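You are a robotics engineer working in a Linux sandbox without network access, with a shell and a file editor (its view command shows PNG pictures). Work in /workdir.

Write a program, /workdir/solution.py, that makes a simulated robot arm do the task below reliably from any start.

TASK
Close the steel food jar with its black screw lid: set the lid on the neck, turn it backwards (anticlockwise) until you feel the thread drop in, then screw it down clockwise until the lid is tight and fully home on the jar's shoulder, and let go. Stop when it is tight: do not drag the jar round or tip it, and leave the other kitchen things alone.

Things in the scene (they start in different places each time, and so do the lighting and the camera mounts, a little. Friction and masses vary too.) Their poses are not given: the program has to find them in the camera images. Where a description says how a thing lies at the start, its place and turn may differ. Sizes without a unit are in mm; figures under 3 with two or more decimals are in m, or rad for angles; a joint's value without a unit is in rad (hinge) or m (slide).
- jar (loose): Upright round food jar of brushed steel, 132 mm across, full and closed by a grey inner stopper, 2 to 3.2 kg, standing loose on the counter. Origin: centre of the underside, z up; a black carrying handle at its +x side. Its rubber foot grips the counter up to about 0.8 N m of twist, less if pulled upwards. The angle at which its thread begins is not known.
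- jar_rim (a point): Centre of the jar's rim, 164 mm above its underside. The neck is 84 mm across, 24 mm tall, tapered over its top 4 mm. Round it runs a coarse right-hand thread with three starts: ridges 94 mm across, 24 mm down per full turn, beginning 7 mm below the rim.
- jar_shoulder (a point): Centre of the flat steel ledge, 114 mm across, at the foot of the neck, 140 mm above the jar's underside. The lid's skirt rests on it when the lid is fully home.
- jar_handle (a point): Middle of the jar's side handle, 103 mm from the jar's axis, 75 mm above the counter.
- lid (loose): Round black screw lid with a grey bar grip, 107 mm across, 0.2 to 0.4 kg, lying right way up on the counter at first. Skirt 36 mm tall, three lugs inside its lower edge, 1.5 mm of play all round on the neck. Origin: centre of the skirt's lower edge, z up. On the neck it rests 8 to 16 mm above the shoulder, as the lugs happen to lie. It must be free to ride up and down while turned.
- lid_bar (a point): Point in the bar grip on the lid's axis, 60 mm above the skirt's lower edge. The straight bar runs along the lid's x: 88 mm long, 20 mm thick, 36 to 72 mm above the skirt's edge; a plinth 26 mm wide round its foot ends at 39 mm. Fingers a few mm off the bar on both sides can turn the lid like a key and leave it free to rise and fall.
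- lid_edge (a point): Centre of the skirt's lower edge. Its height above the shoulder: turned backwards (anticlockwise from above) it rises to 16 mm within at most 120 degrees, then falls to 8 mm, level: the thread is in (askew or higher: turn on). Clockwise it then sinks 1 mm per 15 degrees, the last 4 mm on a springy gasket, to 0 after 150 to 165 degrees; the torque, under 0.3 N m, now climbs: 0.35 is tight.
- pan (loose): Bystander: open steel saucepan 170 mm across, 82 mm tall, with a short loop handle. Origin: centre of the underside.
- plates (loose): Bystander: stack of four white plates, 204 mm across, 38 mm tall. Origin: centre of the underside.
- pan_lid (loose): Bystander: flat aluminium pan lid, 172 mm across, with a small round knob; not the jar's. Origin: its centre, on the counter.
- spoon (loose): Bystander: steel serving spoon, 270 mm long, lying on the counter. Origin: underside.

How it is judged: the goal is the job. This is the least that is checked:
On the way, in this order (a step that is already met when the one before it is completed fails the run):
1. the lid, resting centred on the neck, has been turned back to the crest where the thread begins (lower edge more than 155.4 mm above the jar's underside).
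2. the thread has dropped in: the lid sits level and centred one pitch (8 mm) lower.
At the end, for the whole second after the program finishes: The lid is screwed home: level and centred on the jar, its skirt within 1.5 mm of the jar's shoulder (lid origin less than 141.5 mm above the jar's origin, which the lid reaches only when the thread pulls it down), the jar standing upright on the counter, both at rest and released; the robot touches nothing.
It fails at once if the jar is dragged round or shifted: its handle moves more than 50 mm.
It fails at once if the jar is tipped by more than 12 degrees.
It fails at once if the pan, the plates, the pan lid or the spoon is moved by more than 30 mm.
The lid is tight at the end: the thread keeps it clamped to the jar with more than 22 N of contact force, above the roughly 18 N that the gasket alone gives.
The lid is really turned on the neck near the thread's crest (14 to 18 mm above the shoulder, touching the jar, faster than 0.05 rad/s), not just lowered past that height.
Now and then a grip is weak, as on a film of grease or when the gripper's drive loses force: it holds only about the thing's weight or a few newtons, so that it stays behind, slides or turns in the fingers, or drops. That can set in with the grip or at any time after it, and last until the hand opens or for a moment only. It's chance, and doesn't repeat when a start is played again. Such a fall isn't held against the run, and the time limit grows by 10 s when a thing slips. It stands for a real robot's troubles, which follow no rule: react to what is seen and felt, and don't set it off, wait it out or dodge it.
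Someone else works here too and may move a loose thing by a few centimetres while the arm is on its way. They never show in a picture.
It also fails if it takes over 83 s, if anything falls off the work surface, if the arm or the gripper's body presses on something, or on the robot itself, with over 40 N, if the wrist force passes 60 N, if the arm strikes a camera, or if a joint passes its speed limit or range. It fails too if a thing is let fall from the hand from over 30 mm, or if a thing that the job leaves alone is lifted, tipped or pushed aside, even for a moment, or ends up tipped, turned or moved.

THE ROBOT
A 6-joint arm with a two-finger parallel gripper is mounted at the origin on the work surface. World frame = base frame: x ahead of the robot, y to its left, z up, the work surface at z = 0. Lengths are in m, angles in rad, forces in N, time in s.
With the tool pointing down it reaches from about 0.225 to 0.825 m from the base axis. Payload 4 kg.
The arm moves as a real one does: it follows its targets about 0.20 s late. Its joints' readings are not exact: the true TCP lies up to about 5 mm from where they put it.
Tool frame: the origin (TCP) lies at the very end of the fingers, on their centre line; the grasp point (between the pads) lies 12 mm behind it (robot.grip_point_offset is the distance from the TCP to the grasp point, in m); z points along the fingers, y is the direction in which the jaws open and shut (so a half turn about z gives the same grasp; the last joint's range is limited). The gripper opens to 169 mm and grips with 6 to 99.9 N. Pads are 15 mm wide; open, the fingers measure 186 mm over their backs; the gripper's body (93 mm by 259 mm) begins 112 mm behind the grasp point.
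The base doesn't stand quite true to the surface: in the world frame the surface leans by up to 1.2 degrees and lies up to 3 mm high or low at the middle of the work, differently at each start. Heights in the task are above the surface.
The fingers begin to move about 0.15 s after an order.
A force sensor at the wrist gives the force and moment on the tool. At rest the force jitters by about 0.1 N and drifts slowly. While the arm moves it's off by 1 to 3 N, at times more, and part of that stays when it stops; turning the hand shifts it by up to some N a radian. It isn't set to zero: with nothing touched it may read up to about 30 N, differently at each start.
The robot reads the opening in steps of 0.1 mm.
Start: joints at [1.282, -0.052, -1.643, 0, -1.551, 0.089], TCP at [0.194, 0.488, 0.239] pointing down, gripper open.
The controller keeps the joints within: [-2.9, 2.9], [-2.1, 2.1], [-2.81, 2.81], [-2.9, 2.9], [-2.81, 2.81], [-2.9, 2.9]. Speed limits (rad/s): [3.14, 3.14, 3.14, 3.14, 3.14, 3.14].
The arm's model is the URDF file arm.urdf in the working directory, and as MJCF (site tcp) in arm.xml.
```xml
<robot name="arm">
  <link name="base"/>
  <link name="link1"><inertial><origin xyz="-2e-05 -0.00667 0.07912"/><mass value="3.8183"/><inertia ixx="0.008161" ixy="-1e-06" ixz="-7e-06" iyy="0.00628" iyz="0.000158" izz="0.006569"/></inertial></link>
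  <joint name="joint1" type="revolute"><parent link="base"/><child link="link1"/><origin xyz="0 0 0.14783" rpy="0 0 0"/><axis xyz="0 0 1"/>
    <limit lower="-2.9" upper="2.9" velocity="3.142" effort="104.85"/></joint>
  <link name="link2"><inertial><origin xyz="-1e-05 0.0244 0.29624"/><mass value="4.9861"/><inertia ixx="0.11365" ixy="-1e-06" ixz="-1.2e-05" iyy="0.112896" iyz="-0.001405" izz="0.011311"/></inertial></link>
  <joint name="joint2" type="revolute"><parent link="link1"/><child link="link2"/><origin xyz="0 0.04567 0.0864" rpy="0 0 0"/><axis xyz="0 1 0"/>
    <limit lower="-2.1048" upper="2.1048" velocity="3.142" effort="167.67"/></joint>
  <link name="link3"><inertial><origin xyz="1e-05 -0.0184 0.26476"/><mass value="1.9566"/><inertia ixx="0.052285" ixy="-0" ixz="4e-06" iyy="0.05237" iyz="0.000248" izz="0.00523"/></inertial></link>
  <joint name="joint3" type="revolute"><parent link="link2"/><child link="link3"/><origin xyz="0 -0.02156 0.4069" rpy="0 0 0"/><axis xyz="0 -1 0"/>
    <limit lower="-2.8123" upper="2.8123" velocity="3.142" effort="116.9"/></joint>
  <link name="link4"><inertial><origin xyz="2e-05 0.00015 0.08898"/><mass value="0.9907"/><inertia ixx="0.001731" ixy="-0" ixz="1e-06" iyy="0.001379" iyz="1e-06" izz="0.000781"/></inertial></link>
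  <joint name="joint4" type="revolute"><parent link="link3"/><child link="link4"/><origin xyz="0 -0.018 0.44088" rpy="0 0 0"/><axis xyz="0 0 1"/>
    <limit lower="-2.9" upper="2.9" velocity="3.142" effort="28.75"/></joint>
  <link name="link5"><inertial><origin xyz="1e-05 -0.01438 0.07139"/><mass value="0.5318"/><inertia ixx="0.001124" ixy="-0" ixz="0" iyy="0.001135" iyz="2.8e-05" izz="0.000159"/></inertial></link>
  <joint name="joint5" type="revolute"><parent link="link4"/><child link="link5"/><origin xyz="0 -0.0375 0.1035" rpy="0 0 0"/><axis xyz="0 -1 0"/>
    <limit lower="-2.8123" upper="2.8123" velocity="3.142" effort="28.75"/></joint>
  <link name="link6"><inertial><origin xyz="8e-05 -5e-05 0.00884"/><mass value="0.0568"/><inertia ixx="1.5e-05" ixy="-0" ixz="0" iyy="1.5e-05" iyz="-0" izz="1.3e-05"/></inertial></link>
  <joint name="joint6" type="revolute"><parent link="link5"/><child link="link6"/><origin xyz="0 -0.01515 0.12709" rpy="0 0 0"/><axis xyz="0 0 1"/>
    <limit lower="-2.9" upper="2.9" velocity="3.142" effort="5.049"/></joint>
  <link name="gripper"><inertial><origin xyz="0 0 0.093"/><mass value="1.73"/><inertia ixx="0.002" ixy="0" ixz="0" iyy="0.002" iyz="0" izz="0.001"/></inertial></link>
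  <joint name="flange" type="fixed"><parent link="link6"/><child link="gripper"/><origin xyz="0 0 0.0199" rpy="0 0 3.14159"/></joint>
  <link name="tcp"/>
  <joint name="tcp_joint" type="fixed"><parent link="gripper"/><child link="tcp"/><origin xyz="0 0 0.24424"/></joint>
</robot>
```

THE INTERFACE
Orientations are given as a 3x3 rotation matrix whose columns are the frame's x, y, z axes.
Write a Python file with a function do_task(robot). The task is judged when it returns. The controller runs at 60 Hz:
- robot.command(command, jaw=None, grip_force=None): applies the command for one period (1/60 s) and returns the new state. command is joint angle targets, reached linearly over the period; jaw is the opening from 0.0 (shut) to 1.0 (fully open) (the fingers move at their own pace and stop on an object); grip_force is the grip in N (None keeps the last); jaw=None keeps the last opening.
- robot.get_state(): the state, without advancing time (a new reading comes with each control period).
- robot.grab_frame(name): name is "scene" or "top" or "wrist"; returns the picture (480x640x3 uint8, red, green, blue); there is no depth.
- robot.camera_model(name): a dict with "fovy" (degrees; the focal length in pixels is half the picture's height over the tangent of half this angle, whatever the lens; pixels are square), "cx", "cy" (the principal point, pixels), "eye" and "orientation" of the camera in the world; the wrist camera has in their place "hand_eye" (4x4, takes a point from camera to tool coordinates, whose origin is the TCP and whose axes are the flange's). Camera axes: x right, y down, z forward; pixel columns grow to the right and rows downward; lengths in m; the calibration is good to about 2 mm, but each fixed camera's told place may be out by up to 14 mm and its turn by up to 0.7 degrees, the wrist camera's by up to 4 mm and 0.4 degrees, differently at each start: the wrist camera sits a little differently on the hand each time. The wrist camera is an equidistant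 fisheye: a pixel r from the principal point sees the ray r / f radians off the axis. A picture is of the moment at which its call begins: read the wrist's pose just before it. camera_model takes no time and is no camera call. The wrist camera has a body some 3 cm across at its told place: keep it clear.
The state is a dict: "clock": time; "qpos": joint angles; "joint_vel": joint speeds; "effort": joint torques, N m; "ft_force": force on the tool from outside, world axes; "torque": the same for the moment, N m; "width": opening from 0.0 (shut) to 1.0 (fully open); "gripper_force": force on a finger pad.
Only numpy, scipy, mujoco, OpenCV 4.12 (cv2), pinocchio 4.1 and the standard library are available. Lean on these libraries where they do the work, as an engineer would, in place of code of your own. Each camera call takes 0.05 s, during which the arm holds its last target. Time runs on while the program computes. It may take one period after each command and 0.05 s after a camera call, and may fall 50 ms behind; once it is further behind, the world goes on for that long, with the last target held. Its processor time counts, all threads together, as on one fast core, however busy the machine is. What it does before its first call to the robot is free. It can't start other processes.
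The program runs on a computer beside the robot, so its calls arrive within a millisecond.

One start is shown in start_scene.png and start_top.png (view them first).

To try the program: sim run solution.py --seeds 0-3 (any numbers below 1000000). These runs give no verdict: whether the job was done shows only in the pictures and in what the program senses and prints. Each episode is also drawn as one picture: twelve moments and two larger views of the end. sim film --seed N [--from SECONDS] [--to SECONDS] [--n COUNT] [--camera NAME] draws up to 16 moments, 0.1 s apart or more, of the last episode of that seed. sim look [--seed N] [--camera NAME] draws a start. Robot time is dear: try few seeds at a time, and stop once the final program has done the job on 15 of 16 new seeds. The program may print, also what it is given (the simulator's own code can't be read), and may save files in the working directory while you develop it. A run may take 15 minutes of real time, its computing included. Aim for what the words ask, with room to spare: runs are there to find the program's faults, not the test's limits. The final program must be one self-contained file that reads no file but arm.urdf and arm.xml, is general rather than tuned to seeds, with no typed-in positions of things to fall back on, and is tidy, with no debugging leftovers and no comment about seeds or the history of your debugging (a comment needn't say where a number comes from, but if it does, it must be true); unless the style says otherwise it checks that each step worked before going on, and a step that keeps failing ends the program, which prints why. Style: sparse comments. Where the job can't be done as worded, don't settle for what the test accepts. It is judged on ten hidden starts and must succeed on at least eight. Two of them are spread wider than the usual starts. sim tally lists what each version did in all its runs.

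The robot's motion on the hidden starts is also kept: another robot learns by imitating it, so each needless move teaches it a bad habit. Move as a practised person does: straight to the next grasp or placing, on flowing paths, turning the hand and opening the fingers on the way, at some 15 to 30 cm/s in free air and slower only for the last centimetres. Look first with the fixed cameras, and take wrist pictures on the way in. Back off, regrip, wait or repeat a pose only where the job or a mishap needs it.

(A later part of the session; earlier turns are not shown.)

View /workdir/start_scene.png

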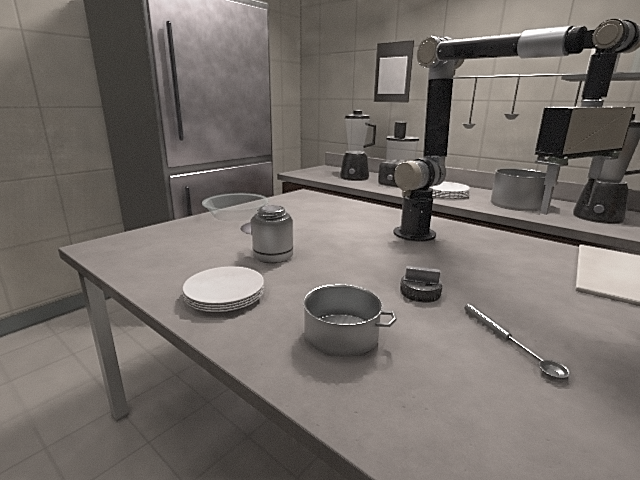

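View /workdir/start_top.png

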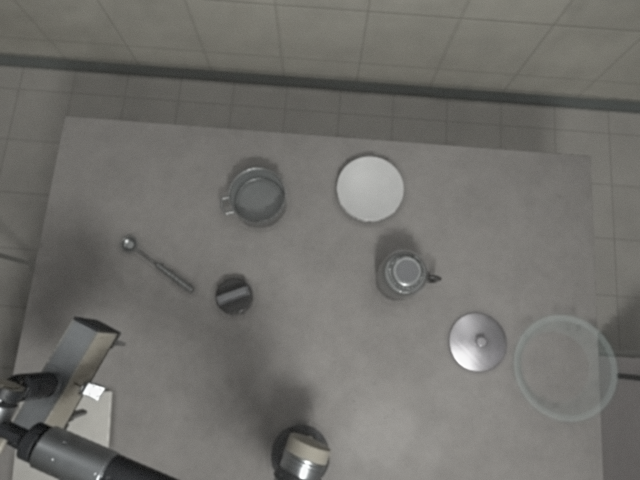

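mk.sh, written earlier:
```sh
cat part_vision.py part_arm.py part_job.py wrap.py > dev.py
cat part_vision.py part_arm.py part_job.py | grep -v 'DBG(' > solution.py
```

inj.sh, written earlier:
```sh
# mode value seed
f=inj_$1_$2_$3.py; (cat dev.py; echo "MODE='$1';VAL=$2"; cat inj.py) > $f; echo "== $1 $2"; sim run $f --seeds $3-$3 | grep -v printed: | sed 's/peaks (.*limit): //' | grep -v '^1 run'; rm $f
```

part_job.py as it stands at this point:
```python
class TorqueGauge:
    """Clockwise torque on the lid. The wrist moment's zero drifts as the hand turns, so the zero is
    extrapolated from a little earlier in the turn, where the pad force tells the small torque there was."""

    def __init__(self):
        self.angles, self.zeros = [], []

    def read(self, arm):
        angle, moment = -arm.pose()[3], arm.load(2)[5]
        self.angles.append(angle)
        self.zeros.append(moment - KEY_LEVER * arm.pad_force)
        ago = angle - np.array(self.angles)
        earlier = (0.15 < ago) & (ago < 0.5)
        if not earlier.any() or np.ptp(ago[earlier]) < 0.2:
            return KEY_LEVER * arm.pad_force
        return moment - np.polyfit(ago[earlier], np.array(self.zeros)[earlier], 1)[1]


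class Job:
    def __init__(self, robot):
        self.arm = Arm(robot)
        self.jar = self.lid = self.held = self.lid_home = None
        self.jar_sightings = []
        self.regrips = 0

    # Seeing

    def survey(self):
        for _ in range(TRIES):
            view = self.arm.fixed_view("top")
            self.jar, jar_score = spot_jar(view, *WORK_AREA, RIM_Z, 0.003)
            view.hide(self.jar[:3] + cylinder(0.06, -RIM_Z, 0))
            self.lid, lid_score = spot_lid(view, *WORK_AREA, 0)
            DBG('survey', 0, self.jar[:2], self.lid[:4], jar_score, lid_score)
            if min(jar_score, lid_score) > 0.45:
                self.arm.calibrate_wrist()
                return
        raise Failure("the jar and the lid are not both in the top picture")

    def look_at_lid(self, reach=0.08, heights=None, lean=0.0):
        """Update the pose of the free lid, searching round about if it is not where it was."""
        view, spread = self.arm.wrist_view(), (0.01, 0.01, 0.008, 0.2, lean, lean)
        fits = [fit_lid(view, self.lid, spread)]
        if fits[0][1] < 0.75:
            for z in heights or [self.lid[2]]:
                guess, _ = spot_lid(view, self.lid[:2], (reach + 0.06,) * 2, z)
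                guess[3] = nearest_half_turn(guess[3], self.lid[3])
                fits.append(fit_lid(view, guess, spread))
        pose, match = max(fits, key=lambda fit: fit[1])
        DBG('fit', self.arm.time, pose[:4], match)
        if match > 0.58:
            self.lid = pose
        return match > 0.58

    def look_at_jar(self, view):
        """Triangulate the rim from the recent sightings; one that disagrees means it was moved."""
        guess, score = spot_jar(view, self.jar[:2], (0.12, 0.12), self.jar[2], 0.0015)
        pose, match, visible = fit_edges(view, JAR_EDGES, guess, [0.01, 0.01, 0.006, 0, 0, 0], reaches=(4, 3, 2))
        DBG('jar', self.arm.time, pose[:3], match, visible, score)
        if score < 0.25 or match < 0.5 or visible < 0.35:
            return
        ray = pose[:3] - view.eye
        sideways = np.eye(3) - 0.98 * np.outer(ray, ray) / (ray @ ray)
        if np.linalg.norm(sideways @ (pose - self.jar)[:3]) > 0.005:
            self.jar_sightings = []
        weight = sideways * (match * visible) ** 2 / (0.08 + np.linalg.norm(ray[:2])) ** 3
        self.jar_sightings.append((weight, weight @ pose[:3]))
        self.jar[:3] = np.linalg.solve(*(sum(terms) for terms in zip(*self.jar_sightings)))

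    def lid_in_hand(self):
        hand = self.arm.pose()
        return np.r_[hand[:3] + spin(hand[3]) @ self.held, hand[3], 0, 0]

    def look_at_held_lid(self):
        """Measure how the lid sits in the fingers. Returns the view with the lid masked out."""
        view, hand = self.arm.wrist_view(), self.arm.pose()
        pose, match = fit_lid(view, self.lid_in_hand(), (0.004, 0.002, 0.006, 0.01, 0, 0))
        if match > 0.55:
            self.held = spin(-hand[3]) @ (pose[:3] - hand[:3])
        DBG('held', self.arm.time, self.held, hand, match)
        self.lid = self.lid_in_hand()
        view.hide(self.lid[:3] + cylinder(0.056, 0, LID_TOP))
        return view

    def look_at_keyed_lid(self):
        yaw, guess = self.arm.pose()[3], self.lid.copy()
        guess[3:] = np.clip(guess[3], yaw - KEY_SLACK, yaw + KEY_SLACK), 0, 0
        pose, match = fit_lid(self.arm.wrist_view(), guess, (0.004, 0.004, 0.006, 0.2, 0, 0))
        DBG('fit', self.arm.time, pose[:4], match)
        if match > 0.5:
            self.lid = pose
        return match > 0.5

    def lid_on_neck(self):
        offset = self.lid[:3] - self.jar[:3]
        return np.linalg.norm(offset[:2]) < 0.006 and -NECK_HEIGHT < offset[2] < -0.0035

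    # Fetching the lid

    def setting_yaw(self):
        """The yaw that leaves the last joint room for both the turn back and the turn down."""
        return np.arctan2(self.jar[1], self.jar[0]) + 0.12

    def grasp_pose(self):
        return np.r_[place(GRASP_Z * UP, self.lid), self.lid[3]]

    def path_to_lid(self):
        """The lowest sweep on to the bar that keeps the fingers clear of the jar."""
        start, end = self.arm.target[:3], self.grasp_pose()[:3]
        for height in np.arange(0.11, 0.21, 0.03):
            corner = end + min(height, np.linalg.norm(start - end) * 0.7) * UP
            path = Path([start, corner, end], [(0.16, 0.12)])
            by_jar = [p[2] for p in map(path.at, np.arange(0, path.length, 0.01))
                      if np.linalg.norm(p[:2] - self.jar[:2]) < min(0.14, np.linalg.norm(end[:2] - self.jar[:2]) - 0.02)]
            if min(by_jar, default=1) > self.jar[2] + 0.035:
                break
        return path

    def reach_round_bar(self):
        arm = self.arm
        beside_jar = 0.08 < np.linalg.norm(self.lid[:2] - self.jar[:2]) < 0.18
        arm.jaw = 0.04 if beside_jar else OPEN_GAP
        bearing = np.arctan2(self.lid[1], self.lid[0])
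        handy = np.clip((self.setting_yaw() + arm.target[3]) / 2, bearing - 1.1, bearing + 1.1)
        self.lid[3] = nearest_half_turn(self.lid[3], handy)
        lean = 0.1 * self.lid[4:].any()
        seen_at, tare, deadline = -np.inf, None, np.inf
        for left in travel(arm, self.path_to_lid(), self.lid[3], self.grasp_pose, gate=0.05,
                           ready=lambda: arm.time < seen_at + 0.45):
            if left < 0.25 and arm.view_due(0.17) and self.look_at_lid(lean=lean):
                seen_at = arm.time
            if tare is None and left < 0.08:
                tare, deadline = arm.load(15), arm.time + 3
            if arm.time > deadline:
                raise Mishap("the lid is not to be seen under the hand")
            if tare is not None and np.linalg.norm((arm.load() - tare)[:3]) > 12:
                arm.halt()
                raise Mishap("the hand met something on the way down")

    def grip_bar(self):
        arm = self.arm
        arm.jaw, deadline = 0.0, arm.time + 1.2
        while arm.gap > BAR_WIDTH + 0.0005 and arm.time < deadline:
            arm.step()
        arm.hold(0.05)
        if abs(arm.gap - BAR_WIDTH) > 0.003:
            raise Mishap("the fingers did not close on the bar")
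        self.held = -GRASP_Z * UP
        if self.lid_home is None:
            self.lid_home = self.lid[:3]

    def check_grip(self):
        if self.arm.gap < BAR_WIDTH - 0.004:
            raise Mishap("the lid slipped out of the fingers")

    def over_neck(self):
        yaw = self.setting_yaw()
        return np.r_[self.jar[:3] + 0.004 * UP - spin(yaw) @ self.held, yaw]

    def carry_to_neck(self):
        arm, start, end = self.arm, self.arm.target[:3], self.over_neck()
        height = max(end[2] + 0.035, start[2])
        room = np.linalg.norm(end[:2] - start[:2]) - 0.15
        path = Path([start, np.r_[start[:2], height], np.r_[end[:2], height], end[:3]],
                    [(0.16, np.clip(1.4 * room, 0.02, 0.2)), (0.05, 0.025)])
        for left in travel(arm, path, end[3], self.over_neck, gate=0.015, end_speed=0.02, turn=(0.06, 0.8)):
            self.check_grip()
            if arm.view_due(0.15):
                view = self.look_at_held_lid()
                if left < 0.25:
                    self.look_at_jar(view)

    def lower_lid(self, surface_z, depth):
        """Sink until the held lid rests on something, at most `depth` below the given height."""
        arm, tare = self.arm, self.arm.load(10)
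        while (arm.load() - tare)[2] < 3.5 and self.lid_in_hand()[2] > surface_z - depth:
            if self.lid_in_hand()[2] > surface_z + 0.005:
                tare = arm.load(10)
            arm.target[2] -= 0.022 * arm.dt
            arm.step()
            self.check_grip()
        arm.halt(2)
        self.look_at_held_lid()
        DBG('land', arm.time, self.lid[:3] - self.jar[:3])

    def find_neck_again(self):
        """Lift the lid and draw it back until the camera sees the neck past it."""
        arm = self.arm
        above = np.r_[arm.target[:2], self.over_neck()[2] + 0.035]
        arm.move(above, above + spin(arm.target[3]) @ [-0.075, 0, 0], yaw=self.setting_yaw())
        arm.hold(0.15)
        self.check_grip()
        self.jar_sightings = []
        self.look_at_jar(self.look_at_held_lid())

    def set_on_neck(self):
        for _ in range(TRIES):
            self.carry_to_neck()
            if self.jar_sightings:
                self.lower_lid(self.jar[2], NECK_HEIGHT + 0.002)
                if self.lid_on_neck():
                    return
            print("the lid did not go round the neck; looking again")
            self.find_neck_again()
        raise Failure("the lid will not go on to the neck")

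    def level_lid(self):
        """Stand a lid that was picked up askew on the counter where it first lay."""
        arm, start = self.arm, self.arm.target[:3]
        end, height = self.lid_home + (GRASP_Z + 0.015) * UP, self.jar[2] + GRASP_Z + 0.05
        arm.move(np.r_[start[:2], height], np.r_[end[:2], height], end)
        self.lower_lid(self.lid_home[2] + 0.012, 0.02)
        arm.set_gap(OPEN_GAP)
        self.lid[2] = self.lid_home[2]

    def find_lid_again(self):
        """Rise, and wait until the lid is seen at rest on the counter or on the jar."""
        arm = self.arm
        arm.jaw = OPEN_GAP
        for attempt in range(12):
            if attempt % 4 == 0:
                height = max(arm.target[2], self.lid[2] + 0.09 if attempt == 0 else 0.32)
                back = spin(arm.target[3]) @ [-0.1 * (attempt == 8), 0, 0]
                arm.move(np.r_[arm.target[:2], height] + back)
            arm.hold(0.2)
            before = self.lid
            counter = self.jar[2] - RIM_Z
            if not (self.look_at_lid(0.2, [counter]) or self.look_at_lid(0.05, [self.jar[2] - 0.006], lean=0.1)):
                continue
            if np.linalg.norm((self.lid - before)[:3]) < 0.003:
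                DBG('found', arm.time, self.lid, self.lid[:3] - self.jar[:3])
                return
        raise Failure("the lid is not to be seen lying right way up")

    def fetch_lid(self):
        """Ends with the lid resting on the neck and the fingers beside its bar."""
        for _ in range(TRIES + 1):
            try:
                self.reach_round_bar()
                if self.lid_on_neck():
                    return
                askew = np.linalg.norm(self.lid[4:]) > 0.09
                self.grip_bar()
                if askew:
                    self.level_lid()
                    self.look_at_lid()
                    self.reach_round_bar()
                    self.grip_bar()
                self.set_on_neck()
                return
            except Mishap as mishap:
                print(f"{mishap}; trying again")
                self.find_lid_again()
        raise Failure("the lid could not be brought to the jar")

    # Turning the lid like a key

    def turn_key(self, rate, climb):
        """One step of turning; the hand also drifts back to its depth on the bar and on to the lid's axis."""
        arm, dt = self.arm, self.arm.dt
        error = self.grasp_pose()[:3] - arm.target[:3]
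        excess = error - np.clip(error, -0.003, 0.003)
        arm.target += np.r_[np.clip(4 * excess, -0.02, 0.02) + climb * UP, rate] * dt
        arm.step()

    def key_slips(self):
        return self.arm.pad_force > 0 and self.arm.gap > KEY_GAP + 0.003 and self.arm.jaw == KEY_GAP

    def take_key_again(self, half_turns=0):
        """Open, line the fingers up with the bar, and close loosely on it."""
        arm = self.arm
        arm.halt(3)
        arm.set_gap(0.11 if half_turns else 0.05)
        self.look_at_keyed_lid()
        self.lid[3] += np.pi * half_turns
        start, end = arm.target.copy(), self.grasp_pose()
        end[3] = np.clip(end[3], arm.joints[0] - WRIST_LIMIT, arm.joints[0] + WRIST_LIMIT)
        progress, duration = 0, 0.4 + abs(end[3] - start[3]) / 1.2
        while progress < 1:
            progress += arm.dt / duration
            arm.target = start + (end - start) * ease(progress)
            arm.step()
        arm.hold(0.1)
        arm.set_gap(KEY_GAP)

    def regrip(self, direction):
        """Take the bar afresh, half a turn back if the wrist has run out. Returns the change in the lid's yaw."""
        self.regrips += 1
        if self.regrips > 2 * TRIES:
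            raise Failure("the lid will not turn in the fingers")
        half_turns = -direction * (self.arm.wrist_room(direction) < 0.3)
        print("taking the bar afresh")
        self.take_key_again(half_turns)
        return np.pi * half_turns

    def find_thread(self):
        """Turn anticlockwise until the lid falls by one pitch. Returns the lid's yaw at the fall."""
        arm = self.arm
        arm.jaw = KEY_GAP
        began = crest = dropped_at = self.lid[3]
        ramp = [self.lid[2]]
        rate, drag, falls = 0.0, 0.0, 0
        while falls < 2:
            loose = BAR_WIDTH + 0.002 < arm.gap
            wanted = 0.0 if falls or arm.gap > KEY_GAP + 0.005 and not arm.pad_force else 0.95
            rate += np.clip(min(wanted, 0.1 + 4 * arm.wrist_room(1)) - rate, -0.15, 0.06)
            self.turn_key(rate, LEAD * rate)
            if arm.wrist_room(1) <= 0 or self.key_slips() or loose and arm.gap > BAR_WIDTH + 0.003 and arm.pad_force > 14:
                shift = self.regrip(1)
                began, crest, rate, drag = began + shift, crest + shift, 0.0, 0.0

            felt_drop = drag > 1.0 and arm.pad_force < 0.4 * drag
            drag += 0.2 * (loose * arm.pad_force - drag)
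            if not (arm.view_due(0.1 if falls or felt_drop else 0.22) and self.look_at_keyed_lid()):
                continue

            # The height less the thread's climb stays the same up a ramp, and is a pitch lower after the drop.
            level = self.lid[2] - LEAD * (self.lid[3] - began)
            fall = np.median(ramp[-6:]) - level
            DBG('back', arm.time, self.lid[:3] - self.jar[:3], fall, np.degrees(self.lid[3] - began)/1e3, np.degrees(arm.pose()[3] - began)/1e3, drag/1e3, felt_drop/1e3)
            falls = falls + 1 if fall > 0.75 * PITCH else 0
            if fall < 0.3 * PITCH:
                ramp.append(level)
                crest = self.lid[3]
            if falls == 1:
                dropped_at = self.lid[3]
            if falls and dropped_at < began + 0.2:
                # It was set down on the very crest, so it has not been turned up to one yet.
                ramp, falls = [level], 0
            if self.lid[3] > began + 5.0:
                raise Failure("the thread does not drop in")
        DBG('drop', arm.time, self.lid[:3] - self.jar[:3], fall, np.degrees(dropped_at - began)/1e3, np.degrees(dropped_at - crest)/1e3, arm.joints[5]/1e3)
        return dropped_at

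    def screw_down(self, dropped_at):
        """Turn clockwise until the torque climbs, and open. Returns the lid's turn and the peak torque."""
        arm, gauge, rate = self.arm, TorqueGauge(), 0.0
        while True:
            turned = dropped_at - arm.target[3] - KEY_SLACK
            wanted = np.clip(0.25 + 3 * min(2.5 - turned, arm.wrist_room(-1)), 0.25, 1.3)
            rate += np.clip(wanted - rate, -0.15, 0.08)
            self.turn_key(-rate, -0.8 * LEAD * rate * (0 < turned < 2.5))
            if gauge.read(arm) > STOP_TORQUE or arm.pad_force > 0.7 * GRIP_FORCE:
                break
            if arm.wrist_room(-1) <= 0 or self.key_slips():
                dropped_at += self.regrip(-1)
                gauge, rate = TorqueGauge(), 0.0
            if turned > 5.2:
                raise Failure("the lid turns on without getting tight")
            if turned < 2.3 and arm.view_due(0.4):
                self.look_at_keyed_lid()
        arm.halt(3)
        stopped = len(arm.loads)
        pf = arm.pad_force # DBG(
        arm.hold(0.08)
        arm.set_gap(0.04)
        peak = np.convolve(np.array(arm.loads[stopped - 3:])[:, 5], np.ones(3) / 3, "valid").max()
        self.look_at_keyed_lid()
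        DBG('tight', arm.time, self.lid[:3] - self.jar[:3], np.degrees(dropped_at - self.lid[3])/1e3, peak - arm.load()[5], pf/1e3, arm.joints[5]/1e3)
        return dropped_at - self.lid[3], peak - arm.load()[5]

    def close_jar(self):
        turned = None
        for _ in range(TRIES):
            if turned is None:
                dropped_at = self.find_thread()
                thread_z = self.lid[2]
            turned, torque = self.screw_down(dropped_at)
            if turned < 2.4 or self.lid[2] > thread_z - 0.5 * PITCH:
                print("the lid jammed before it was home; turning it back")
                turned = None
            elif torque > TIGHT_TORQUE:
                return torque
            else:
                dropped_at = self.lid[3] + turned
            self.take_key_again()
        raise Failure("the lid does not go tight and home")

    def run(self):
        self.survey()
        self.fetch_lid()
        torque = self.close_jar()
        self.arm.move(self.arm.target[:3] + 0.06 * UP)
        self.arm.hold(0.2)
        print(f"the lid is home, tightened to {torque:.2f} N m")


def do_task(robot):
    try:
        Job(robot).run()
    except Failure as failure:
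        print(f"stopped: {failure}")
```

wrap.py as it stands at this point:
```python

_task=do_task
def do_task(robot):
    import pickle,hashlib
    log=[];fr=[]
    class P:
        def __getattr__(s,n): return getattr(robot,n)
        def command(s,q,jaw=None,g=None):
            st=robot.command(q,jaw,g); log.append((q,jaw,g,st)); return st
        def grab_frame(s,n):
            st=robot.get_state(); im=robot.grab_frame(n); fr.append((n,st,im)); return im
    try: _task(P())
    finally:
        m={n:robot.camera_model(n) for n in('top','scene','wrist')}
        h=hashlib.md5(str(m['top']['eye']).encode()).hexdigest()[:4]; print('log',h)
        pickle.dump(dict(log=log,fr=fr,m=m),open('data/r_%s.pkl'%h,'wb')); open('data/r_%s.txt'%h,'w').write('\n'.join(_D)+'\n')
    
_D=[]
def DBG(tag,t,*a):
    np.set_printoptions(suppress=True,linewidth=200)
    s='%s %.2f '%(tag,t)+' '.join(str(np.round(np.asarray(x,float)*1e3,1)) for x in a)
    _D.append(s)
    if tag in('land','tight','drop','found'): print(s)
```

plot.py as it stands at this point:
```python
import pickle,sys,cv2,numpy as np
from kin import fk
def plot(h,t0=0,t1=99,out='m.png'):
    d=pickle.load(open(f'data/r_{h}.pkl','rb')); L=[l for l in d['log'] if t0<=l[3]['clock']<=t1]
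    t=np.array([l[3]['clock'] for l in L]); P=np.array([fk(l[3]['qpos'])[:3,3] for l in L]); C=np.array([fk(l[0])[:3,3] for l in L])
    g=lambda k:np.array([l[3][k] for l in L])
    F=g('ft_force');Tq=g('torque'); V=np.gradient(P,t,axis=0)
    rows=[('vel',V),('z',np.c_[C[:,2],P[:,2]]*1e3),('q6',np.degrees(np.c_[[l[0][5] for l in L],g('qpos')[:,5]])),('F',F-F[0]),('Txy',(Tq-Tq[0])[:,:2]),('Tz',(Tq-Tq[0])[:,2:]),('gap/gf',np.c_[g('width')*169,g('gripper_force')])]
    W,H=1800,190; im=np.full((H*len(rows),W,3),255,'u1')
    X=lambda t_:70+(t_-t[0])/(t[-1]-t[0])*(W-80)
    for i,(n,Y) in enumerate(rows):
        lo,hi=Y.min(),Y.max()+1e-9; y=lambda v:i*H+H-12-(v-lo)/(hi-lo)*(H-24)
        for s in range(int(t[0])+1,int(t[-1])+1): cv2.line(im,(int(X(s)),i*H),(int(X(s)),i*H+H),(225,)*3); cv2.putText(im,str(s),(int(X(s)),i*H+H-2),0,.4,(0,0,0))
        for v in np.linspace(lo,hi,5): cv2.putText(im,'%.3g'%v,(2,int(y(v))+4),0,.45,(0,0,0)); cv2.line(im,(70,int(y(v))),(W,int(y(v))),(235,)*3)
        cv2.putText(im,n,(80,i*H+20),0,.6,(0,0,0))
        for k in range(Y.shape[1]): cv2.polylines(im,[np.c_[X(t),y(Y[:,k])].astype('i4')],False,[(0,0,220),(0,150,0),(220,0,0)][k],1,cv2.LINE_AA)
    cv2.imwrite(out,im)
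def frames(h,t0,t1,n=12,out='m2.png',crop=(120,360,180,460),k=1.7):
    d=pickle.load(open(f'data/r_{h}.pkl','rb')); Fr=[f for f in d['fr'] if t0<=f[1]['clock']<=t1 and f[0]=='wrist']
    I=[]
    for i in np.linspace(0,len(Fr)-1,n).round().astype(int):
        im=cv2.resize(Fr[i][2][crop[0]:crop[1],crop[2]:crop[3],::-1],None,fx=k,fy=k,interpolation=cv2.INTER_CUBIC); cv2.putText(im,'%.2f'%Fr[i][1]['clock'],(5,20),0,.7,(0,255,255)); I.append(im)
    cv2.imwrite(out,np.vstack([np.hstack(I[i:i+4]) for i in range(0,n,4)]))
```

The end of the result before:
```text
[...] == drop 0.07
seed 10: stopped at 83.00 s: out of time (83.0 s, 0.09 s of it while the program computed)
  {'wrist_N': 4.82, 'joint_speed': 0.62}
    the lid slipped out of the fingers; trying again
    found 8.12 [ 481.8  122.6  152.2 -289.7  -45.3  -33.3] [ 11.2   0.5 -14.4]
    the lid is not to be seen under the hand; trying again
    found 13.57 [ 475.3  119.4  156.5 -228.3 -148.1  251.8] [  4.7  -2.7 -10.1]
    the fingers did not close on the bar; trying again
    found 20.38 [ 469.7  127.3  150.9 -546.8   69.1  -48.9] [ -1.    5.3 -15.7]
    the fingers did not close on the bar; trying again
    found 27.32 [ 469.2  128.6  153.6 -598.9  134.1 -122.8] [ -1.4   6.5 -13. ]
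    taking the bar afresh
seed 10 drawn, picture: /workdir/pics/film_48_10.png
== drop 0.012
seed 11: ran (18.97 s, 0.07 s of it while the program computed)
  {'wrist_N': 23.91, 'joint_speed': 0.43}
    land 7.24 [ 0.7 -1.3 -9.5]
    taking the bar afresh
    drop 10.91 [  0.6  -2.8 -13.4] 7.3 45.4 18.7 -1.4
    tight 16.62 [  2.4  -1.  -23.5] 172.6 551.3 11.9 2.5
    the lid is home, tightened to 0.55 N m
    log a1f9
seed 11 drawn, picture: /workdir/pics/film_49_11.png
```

```bash
cd /workdir; sim film --seed 10 --from 5.8 --to 30 --n 16 --camera wrist; sim film --seed 7 --from 4.8 --to 9.2 --n 16 --camera wrist; grep -E '^(back|held|land)' data/r_a1f9.txt | tail -22; python -c "
from plot import *
plot('a1f9',6,12)"
```

View /workdir/m.png

```text
picture: /workdir/pics/part_0_10.png
picture: /workdir/pics/part_1_7.png
held 5.64 [ -0.7   0.4 -48. ] [462.5 -89.2 236.5 -67.1] 830.8
held 5.81 [ -0.5   0.4 -48.2] [471.6 -46.  246.6 114.4] 815.4
held 5.97 [ -0.3   0.4 -48.4] [485.7  -3.1 247.8 267. ] 892.3
held 6.14 [ -0.4   0.4 -48.3] [499.9  39.6 246.4 375.8] 861.5
held 6.31 [ -0.5   0.4 -48.3] [512.9  83.9 246.1 432.3] 800.0
held 6.47 [ -0.2   0.4 -48.3] [523.8 123.4 245.9 445.7] 815.4
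held 6.64 [ -0.4   0.4 -48.3] [531.2 153.7 243.  447.2] 784.6
held 6.81 [ -0.7   0.5 -48.3] [535.8 172.1 234.2 446.4] 830.8
held 6.97 [ -0.2   0.3 -50.2] [539.2 179.9 225.6 445.8] 910.4
held 7.24 [ -0.7  -0.1 -65.4] [539.4 181.  213.  439.6] 666.7
land 7.24 [ 0.7 -1.3 -9.5]
back 7.47 [  0.7  -1.2 -10. ] 0.3 -4.0 0.7 0.0 0.0
back 7.71 [  0.9  -1.6 -10.2] 0.3 -3.5 6.2 0.3 0.0
back 7.94 [ 1.1 -2.1 -9.4] -0.3 0.4 17.3 5.2 0.0
back 9.53 [ 2.3 -1.4 -8.5] -0.2 13.2 13.1 0.0 0.0
back 9.76 [ 2.2 -1.5 -8.4] -0.2 13.5 13.5 0.0 0.0
back 9.99 [ 2.4 -1.3 -8.6] 0.1 13.3 19.2 0.0 0.0
back 10.22 [ 2.3 -1.4 -8.7] 0.2 15.1 30.2 1.2 0.0
back 10.46 [ 1.5 -1.9 -8.1] 0.4 26.7 42.7 4.1 0.0
back 10.57 [  0.7  -1.1 -12.6] 5.3 33.6 48.9 2.1 1.0
back 10.81 [  0.8  -2.7 -13.9] 7.4 45.4 61.6 3.5 0.0
back 10.91 [  0.6  -2.8 -13.4] 7.3 50.4 66.9 4.5 0.0
```

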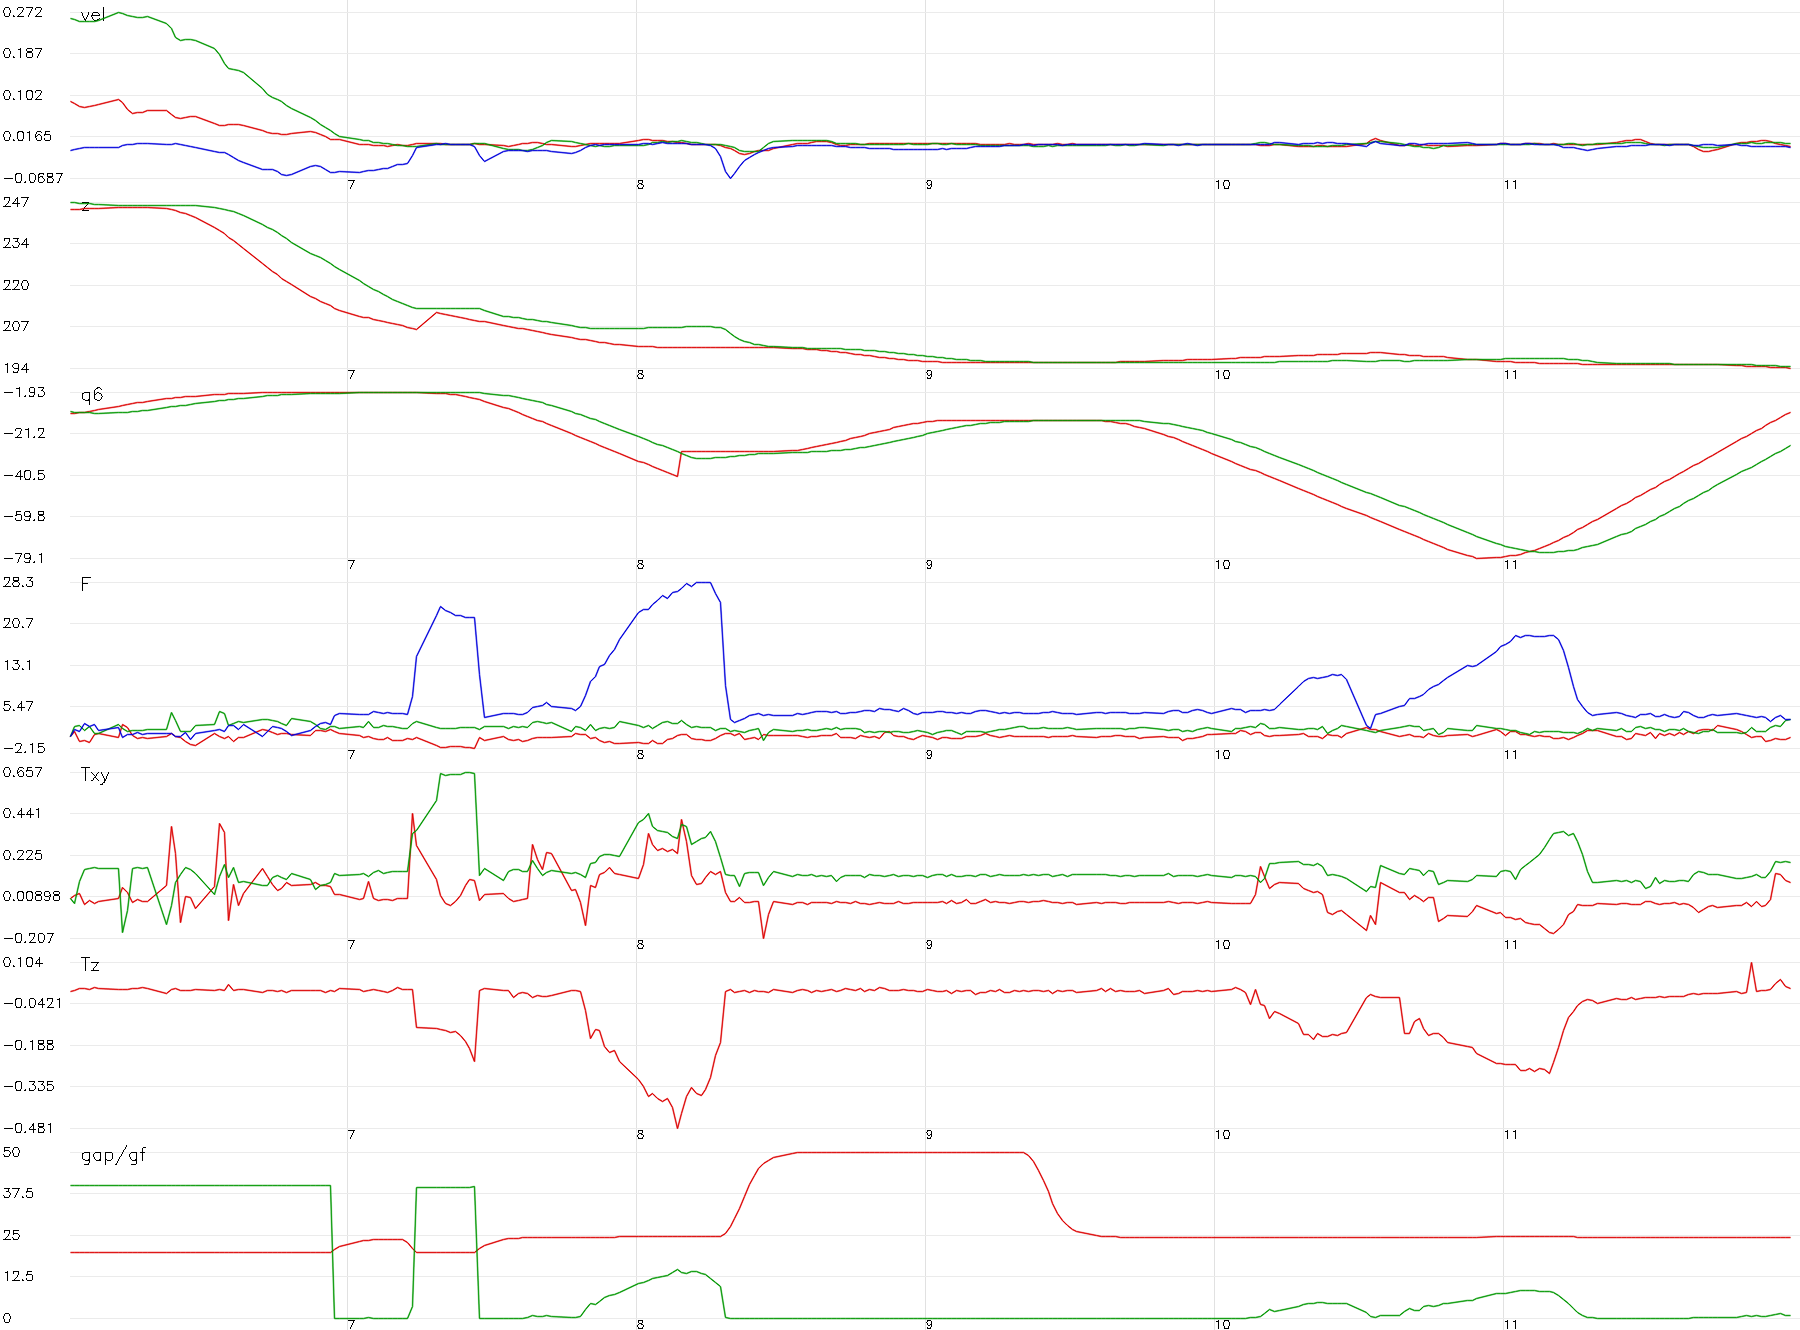

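View /workdir/pics/part_0_10.png

View /workdir/pics/part_1_7.png

View /workdir/pics/film_48_10.png

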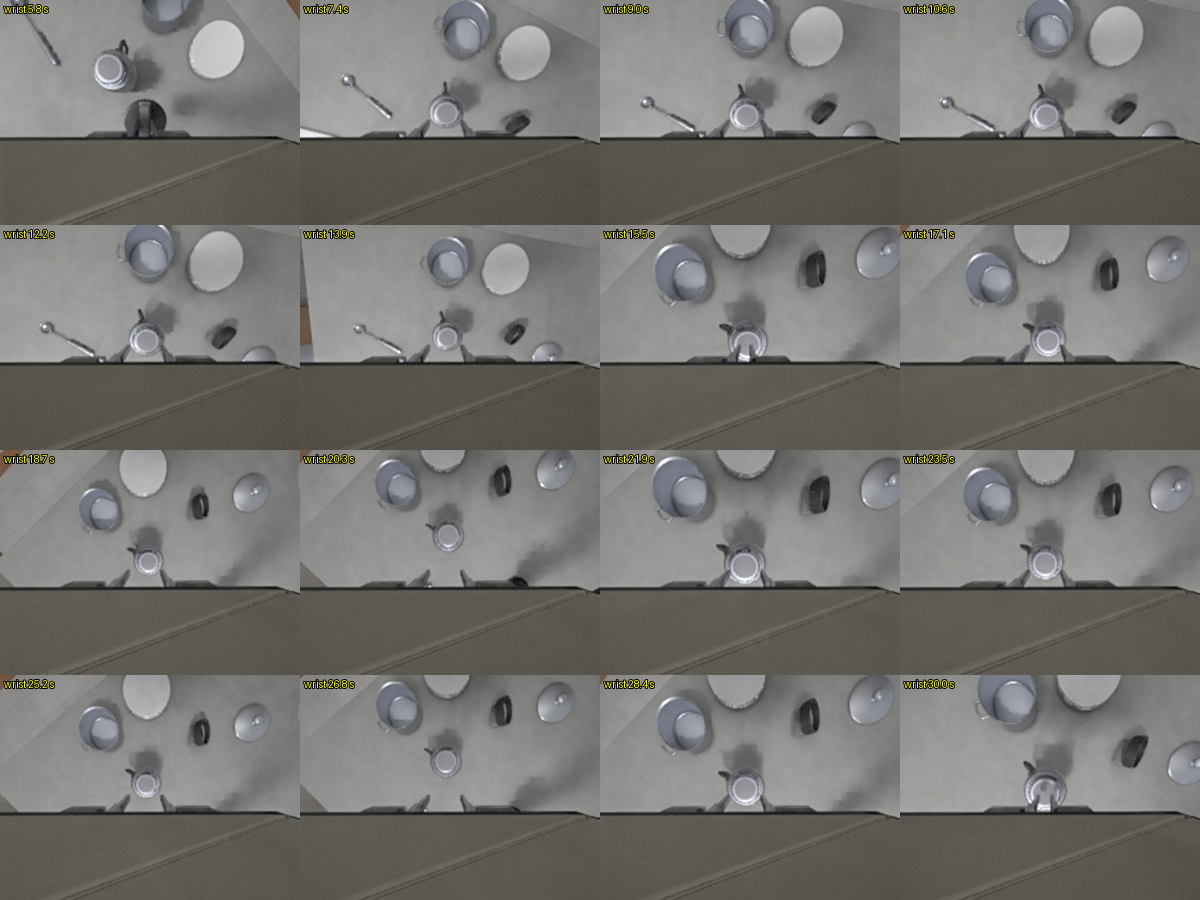

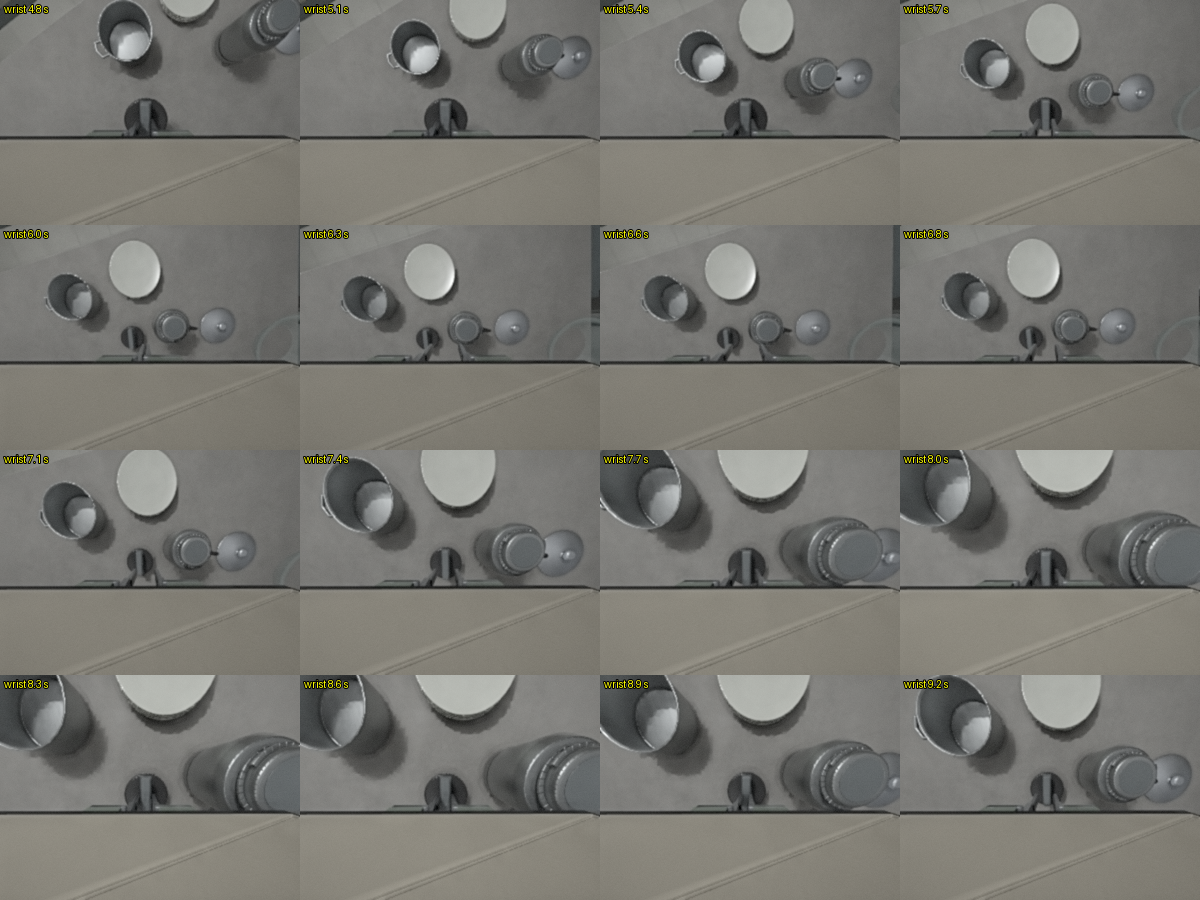

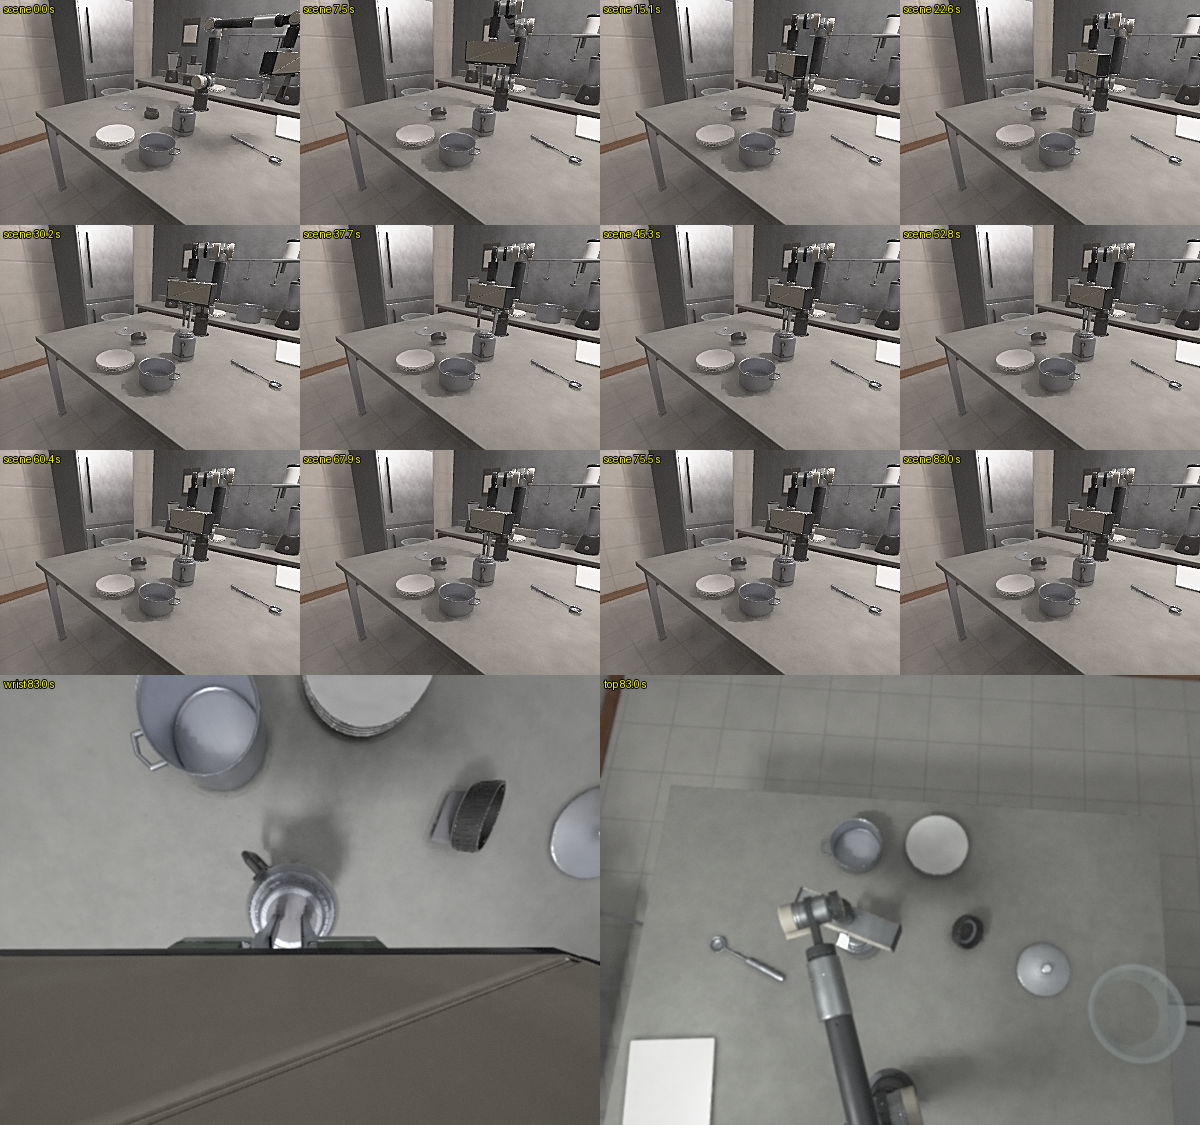

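```bash
cd /workdir; python - <<'E'
s=open('part_job.py').read()
def rep(a,b):
    global s
    assert a in s,a
    s=s.replace(a,b)
rep('''reach=0.08, heights=None, lean=0.0):''','''reach=0.08, lean=0.0):''')
rep('''        fits = [fit_lid(view, self.lid, spread)]
        if fits[0][1] < 0.75:
            for z in heights or [self.lid[2]]:
                guess, _ = spot_lid(view, self.lid[:2], (reach + 0.06,) * 2, z)
                guess[3] = nearest_half_turn(guess[3], self.lid[3])
                fits.append(fit_lid(view, guess, spread))
        pose, match = max(fits, key=lambda fit: fit[1])
''','''        pose, match = fit_lid(view, self.lid, spread)
        if match < 0.75:
            guess, _ = spot_lid(view, self.lid[:2], (reach + 0.06,) * 2, self.lid[2])
            guess[3] = nearest_half_turn(guess[3], self.lid[3])
            pose, match = max((pose, match), fit_lid(view, guess, spread), key=lambda fit: fit[1])
''')
rep('''        if match > 0.5:
            self.lid = pose
        return match > 0.5
''','''        self.blind_looks = 0 if match > 0.5 else self.blind_looks + 1
        if self.blind_looks > 12:
            raise Failure("the lid is not to be seen between the fingers")
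        if match > 0.5:
            self.lid = pose
        return match > 0.5
''')
rep("self.regrips = 0","self.regrips = self.blind_looks = 0")
rep("self.jar[0]) + 0.12","self.jar[0]) + 0.19")
a=s.index("    def find_lid_again"); b=s.index("    def fetch_lid")
s=s[:a]+'''    def look_for_fallen_lid(self, reach):
        _, bare_neck = spot_jar(self.arm.wrist_view(), self.jar[:2], (0.09, 0.09), self.jar[2], 0.002)
        DBG('bare', self.arm.time, bare_neck)
        if bare_neck < 0.3 and np.linalg.norm(self.lid[:2] - self.jar[:2]) < 0.09:
            self.lid[2] = self.jar[2] - 0.005
            if self.look_at_lid(0.05, lean=0.1):
                return True
        self.lid[2], self.lid[4:] = self.jar[2] - RIM_Z, 0
        return self.look_at_lid(reach)

    def find_lid_again(self):
        """Rise, and wait until the lid is seen at rest on the counter or on the jar."""
        arm = self.arm
        arm.jaw = OPEN_GAP
        for height, back, reach in ((self.lid[2] + 0.1, 0, 0.2), (0.32, 0, 0.4), (0.32, 0.1, 0.4)):
            arm.move(np.r_[arm.target[:2], max(arm.target[2], height)] - back * spin(arm.target[3])[:, 0])
            for _ in range(4):
                arm.hold(0.15)
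                before = self.lid.copy()
                if self.look_for_fallen_lid(reach) and np.linalg.norm((self.lid - before)[:3]) < 0.003:
                    DBG('found', arm.time, self.lid, self.lid[:3] - self.jar[:3])
                    return
        raise Failure("the lid is not to be seen lying right way up")

'''+s[b:]
rep('''                if self.lid_on_neck():
                    return
                askew =''','''                if self.lid_on_neck():
                    self.arm.set_gap(KEY_GAP)
                    return
                askew =''')
rep('''        """One step of turning; the hand also drifts back to its depth on the bar and on to the lid's axis."""''','''        """One step of turning. While unloaded, the hand drifts back to its place on the bar."""''')
rep("excess = error - np.clip(error, -0.003, 0.003)","excess = (error - np.clip(error, -0.003, 0.003)) * (arm.pad_force < 0.3)")
rep("np.clip(4 * excess, -0.02, 0.02)","np.clip(6 * excess, -0.025, 0.025)")
rep("        return self.arm.pad_force > 0 and self.arm.gap > KEY_GAP + 0.003 and self.arm.jaw == KEY_GAP","        return self.arm.gap > KEY_GAP + 0.003")
rep('''            loose = BAR_WIDTH + 0.002 < arm.gap
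            wanted = 0.0 if falls or arm.gap > KEY_GAP + 0.005 and not arm.pad_force else 0.95
            rate += np.clip(min(wanted, 0.1 + 4 * arm.wrist_room(1)) - rate, -0.15, 0.06)
            self.turn_key(rate, LEAD * rate)
            if arm.wrist_room(1) <= 0 or self.key_slips() or loose and arm.gap > BAR_WIDTH + 0.003 and arm.pad_force > 14:
''','''            wanted = 0.0 if falls else min(0.95, 0.05 + 3 * arm.wrist_room(1))
            rate += np.clip(wanted - rate, -0.15, 0.06)
            push = arm.pad_force * (arm.gap > BAR_WIDTH + 0.003)
            # The hand rises with the lid, and faster if the pads' friction is holding the lid down.
            self.turn_key(rate, LEAD * rate + 0.002 * max(push - 3.5, 0))
            if arm.wrist_room(1) <= 0 or self.key_slips() or push > 14:
''')
rep("felt_drop = drag > 1.0 and arm.pad_force < 0.4 * drag","felt_drop = drag > 1.0 and push < 0.4 * drag")
rep("drag += 0.2 * (loose * arm.pad_force - drag)","drag += 0.2 * (push - drag)")
rep("began + 0.2:","began + 0.24:")
rep("        began = crest = dropped_at = self.lid[3]","        began = dropped_at = self.lid[3]")
rep('''                shift = self.regrip(1)
                began, crest, rate, drag = began + shift, crest + shift, 0.0, 0.0
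''','''                began += self.regrip(1)
                rate, drag, falls = 0.0, 0.0, 0
''')
rep("                crest = self.lid[3]\n","")
rep("np.degrees(dropped_at - crest)/1e3, ","")
open('part_job.py','w').write(s)
s=open('wrap.py').read()
rep("fr.append((n,st,im))","fr.append((n,st,cv2.imencode('.jpg',im[:340] if n=='wrist' else im,[1,95])[1]))")
open('wrap.py','w').write(s)
s=open('plot.py').read()
rep("Fr[i][2][crop","cv2.imdecode(Fr[i][2],1)[crop")
open('plot.py','w').write(s)
E
sh mk.sh; sh inj.sh drop 0.025 11; sh inj.sh drop 0.04 10; sh inj.sh drop 0.055 9; sh inj.sh yaw 16 4;  sh inj.sh yaw 22 11
```

```text
== drop 0.025
seed 11: ran (35.93 s, 0.09 s of it while the program computed)
  {'wrist_N': 16.99, 'joint_speed': 0.5}
    land 7.14 [ 6.9 -0.8 -8.7]
    the lid did not go round the neck; looking again
    land 10.12 [ 0.5  0.3 -5.3]
    drop 11.53 [ -0.3  -1.1 -13.6] 9.9 34.5 -1.2
    tight 12.59 [ -0.1  -1.4 -14.9] 2.3 74.0 5.9 -0.8
    the lid jammed before it was home; turning it back
    taking the bar afresh
    drop 22.52 [ -1.5  -1.2 -14.1] 8.3 123.8 -0.2
    taking the bar afresh
    tight 33.58 [  0.8  -1.3 -21.8] 174.4 448.6 12.2 0.5
    the lid is home, tightened to 0.45 N m
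    log a1f9
seed 11 drawn, picture: /workdir/pics/film_50_11.png
== drop 0.04
seed 10: ran (40.4 s, 0.1 s of it while the program computed)
  {'wrist_N': 13.83, 'joint_speed': 0.64}
    the lid slipped out of the fingers; trying again
    found 7.92 [472.  119.6 153.4 451.6 149.9   3. ] [  1.2  -2.5 -13.3]
    drop 12.20 [  1.8  -5.5 -12. ] 7.2 116.7 -2.7
    tight 14.22 [  1.2  -4.4 -17.4] 50.8 482.1 15.2 -1.0
    the lid jammed before it was home; turning it back
    taking the bar afresh
    taking the bar afresh
    taking the bar afresh
    taking the bar afresh
    drop 32.40 [  4.4  -0.8 -15.1] 8.1 225.7 -2.6
    tight 38.05 [  7.1   5.6 -24.8] 171.6 424.8 11.9 1.2
    the lid is home, tightened to 0.42 N m
    log 97c5
seed 10 drawn, picture: /workdir/pics/film_51_10.png
== drop 0.055
seed 9: ran (30.16 s, 0.09 s of it while the program computed)
  {'wrist_N': 14.16, 'joint_speed': 0.5}; upsets: ['lid was moved 22 mm at 1.8 s']
    the lid slipped out of the fingers; trying again
    found 7.61 [ 511.6  -63.2  148.6  155.5 -119.   -98.8] [ -0.1   1.  -17.2]
    taking the bar afresh
    taking the bar afresh
    taking the bar afresh
    drop 22.93 [ -2.    1.1 -17.7] 13.0 199.5 -1.1
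    tight 27.81 [ -0.5   0.5 -25.8] 160.2 543.2 11.8 2.6
    the lid is home, tightened to 0.54 N m
    log ea0b
seed 9 drawn, picture: /workdir/pics/film_52_9.png
== yaw 16
seed 4: ran (20.67 s, 0.09 s of it while the program computed)
  {'wrist_N': 12.97, 'joint_speed': 0.43}
    the lid slipped out of the fingers; trying again
    found 5.01 [ 425.2 -214.4    3.5 -145.1    0.     0. ] [-200.8 -437.4 -160.5]
    land 10.38 [ 0.2  0.  -9.4]
    drop 13.64 [  0.6  -0.8 -16.6] 8.2 123.9 -2.9
    tight 18.32 [  0.9   1.1 -24.8] 160.1 577.2 12.3 0.5
    the lid is home, tightened to 0.58 N m
    log 8673
seed 4 drawn, picture: /workdir/pics/film_53_4.png
== yaw 22
seed 11: ran (16.84 s, 0.09 s of it while the program computed)
  {'wrist_N': 5.64, 'joint_speed': 0.43}
    land 8.04 [-0.1 -0.2 -7.9]
    drop 9.09 [ -0.5  -1.3 -13.9] 7.1 14.6 -1.3
    tight 14.49 [  1.7  -0.4 -24.2] 167.7 538.2 12.8 2.5
    the lid is home, tightened to 0.54 N m
    log a1f9
seed 11 drawn, picture: /workdir/pics/film_54_11.png
```

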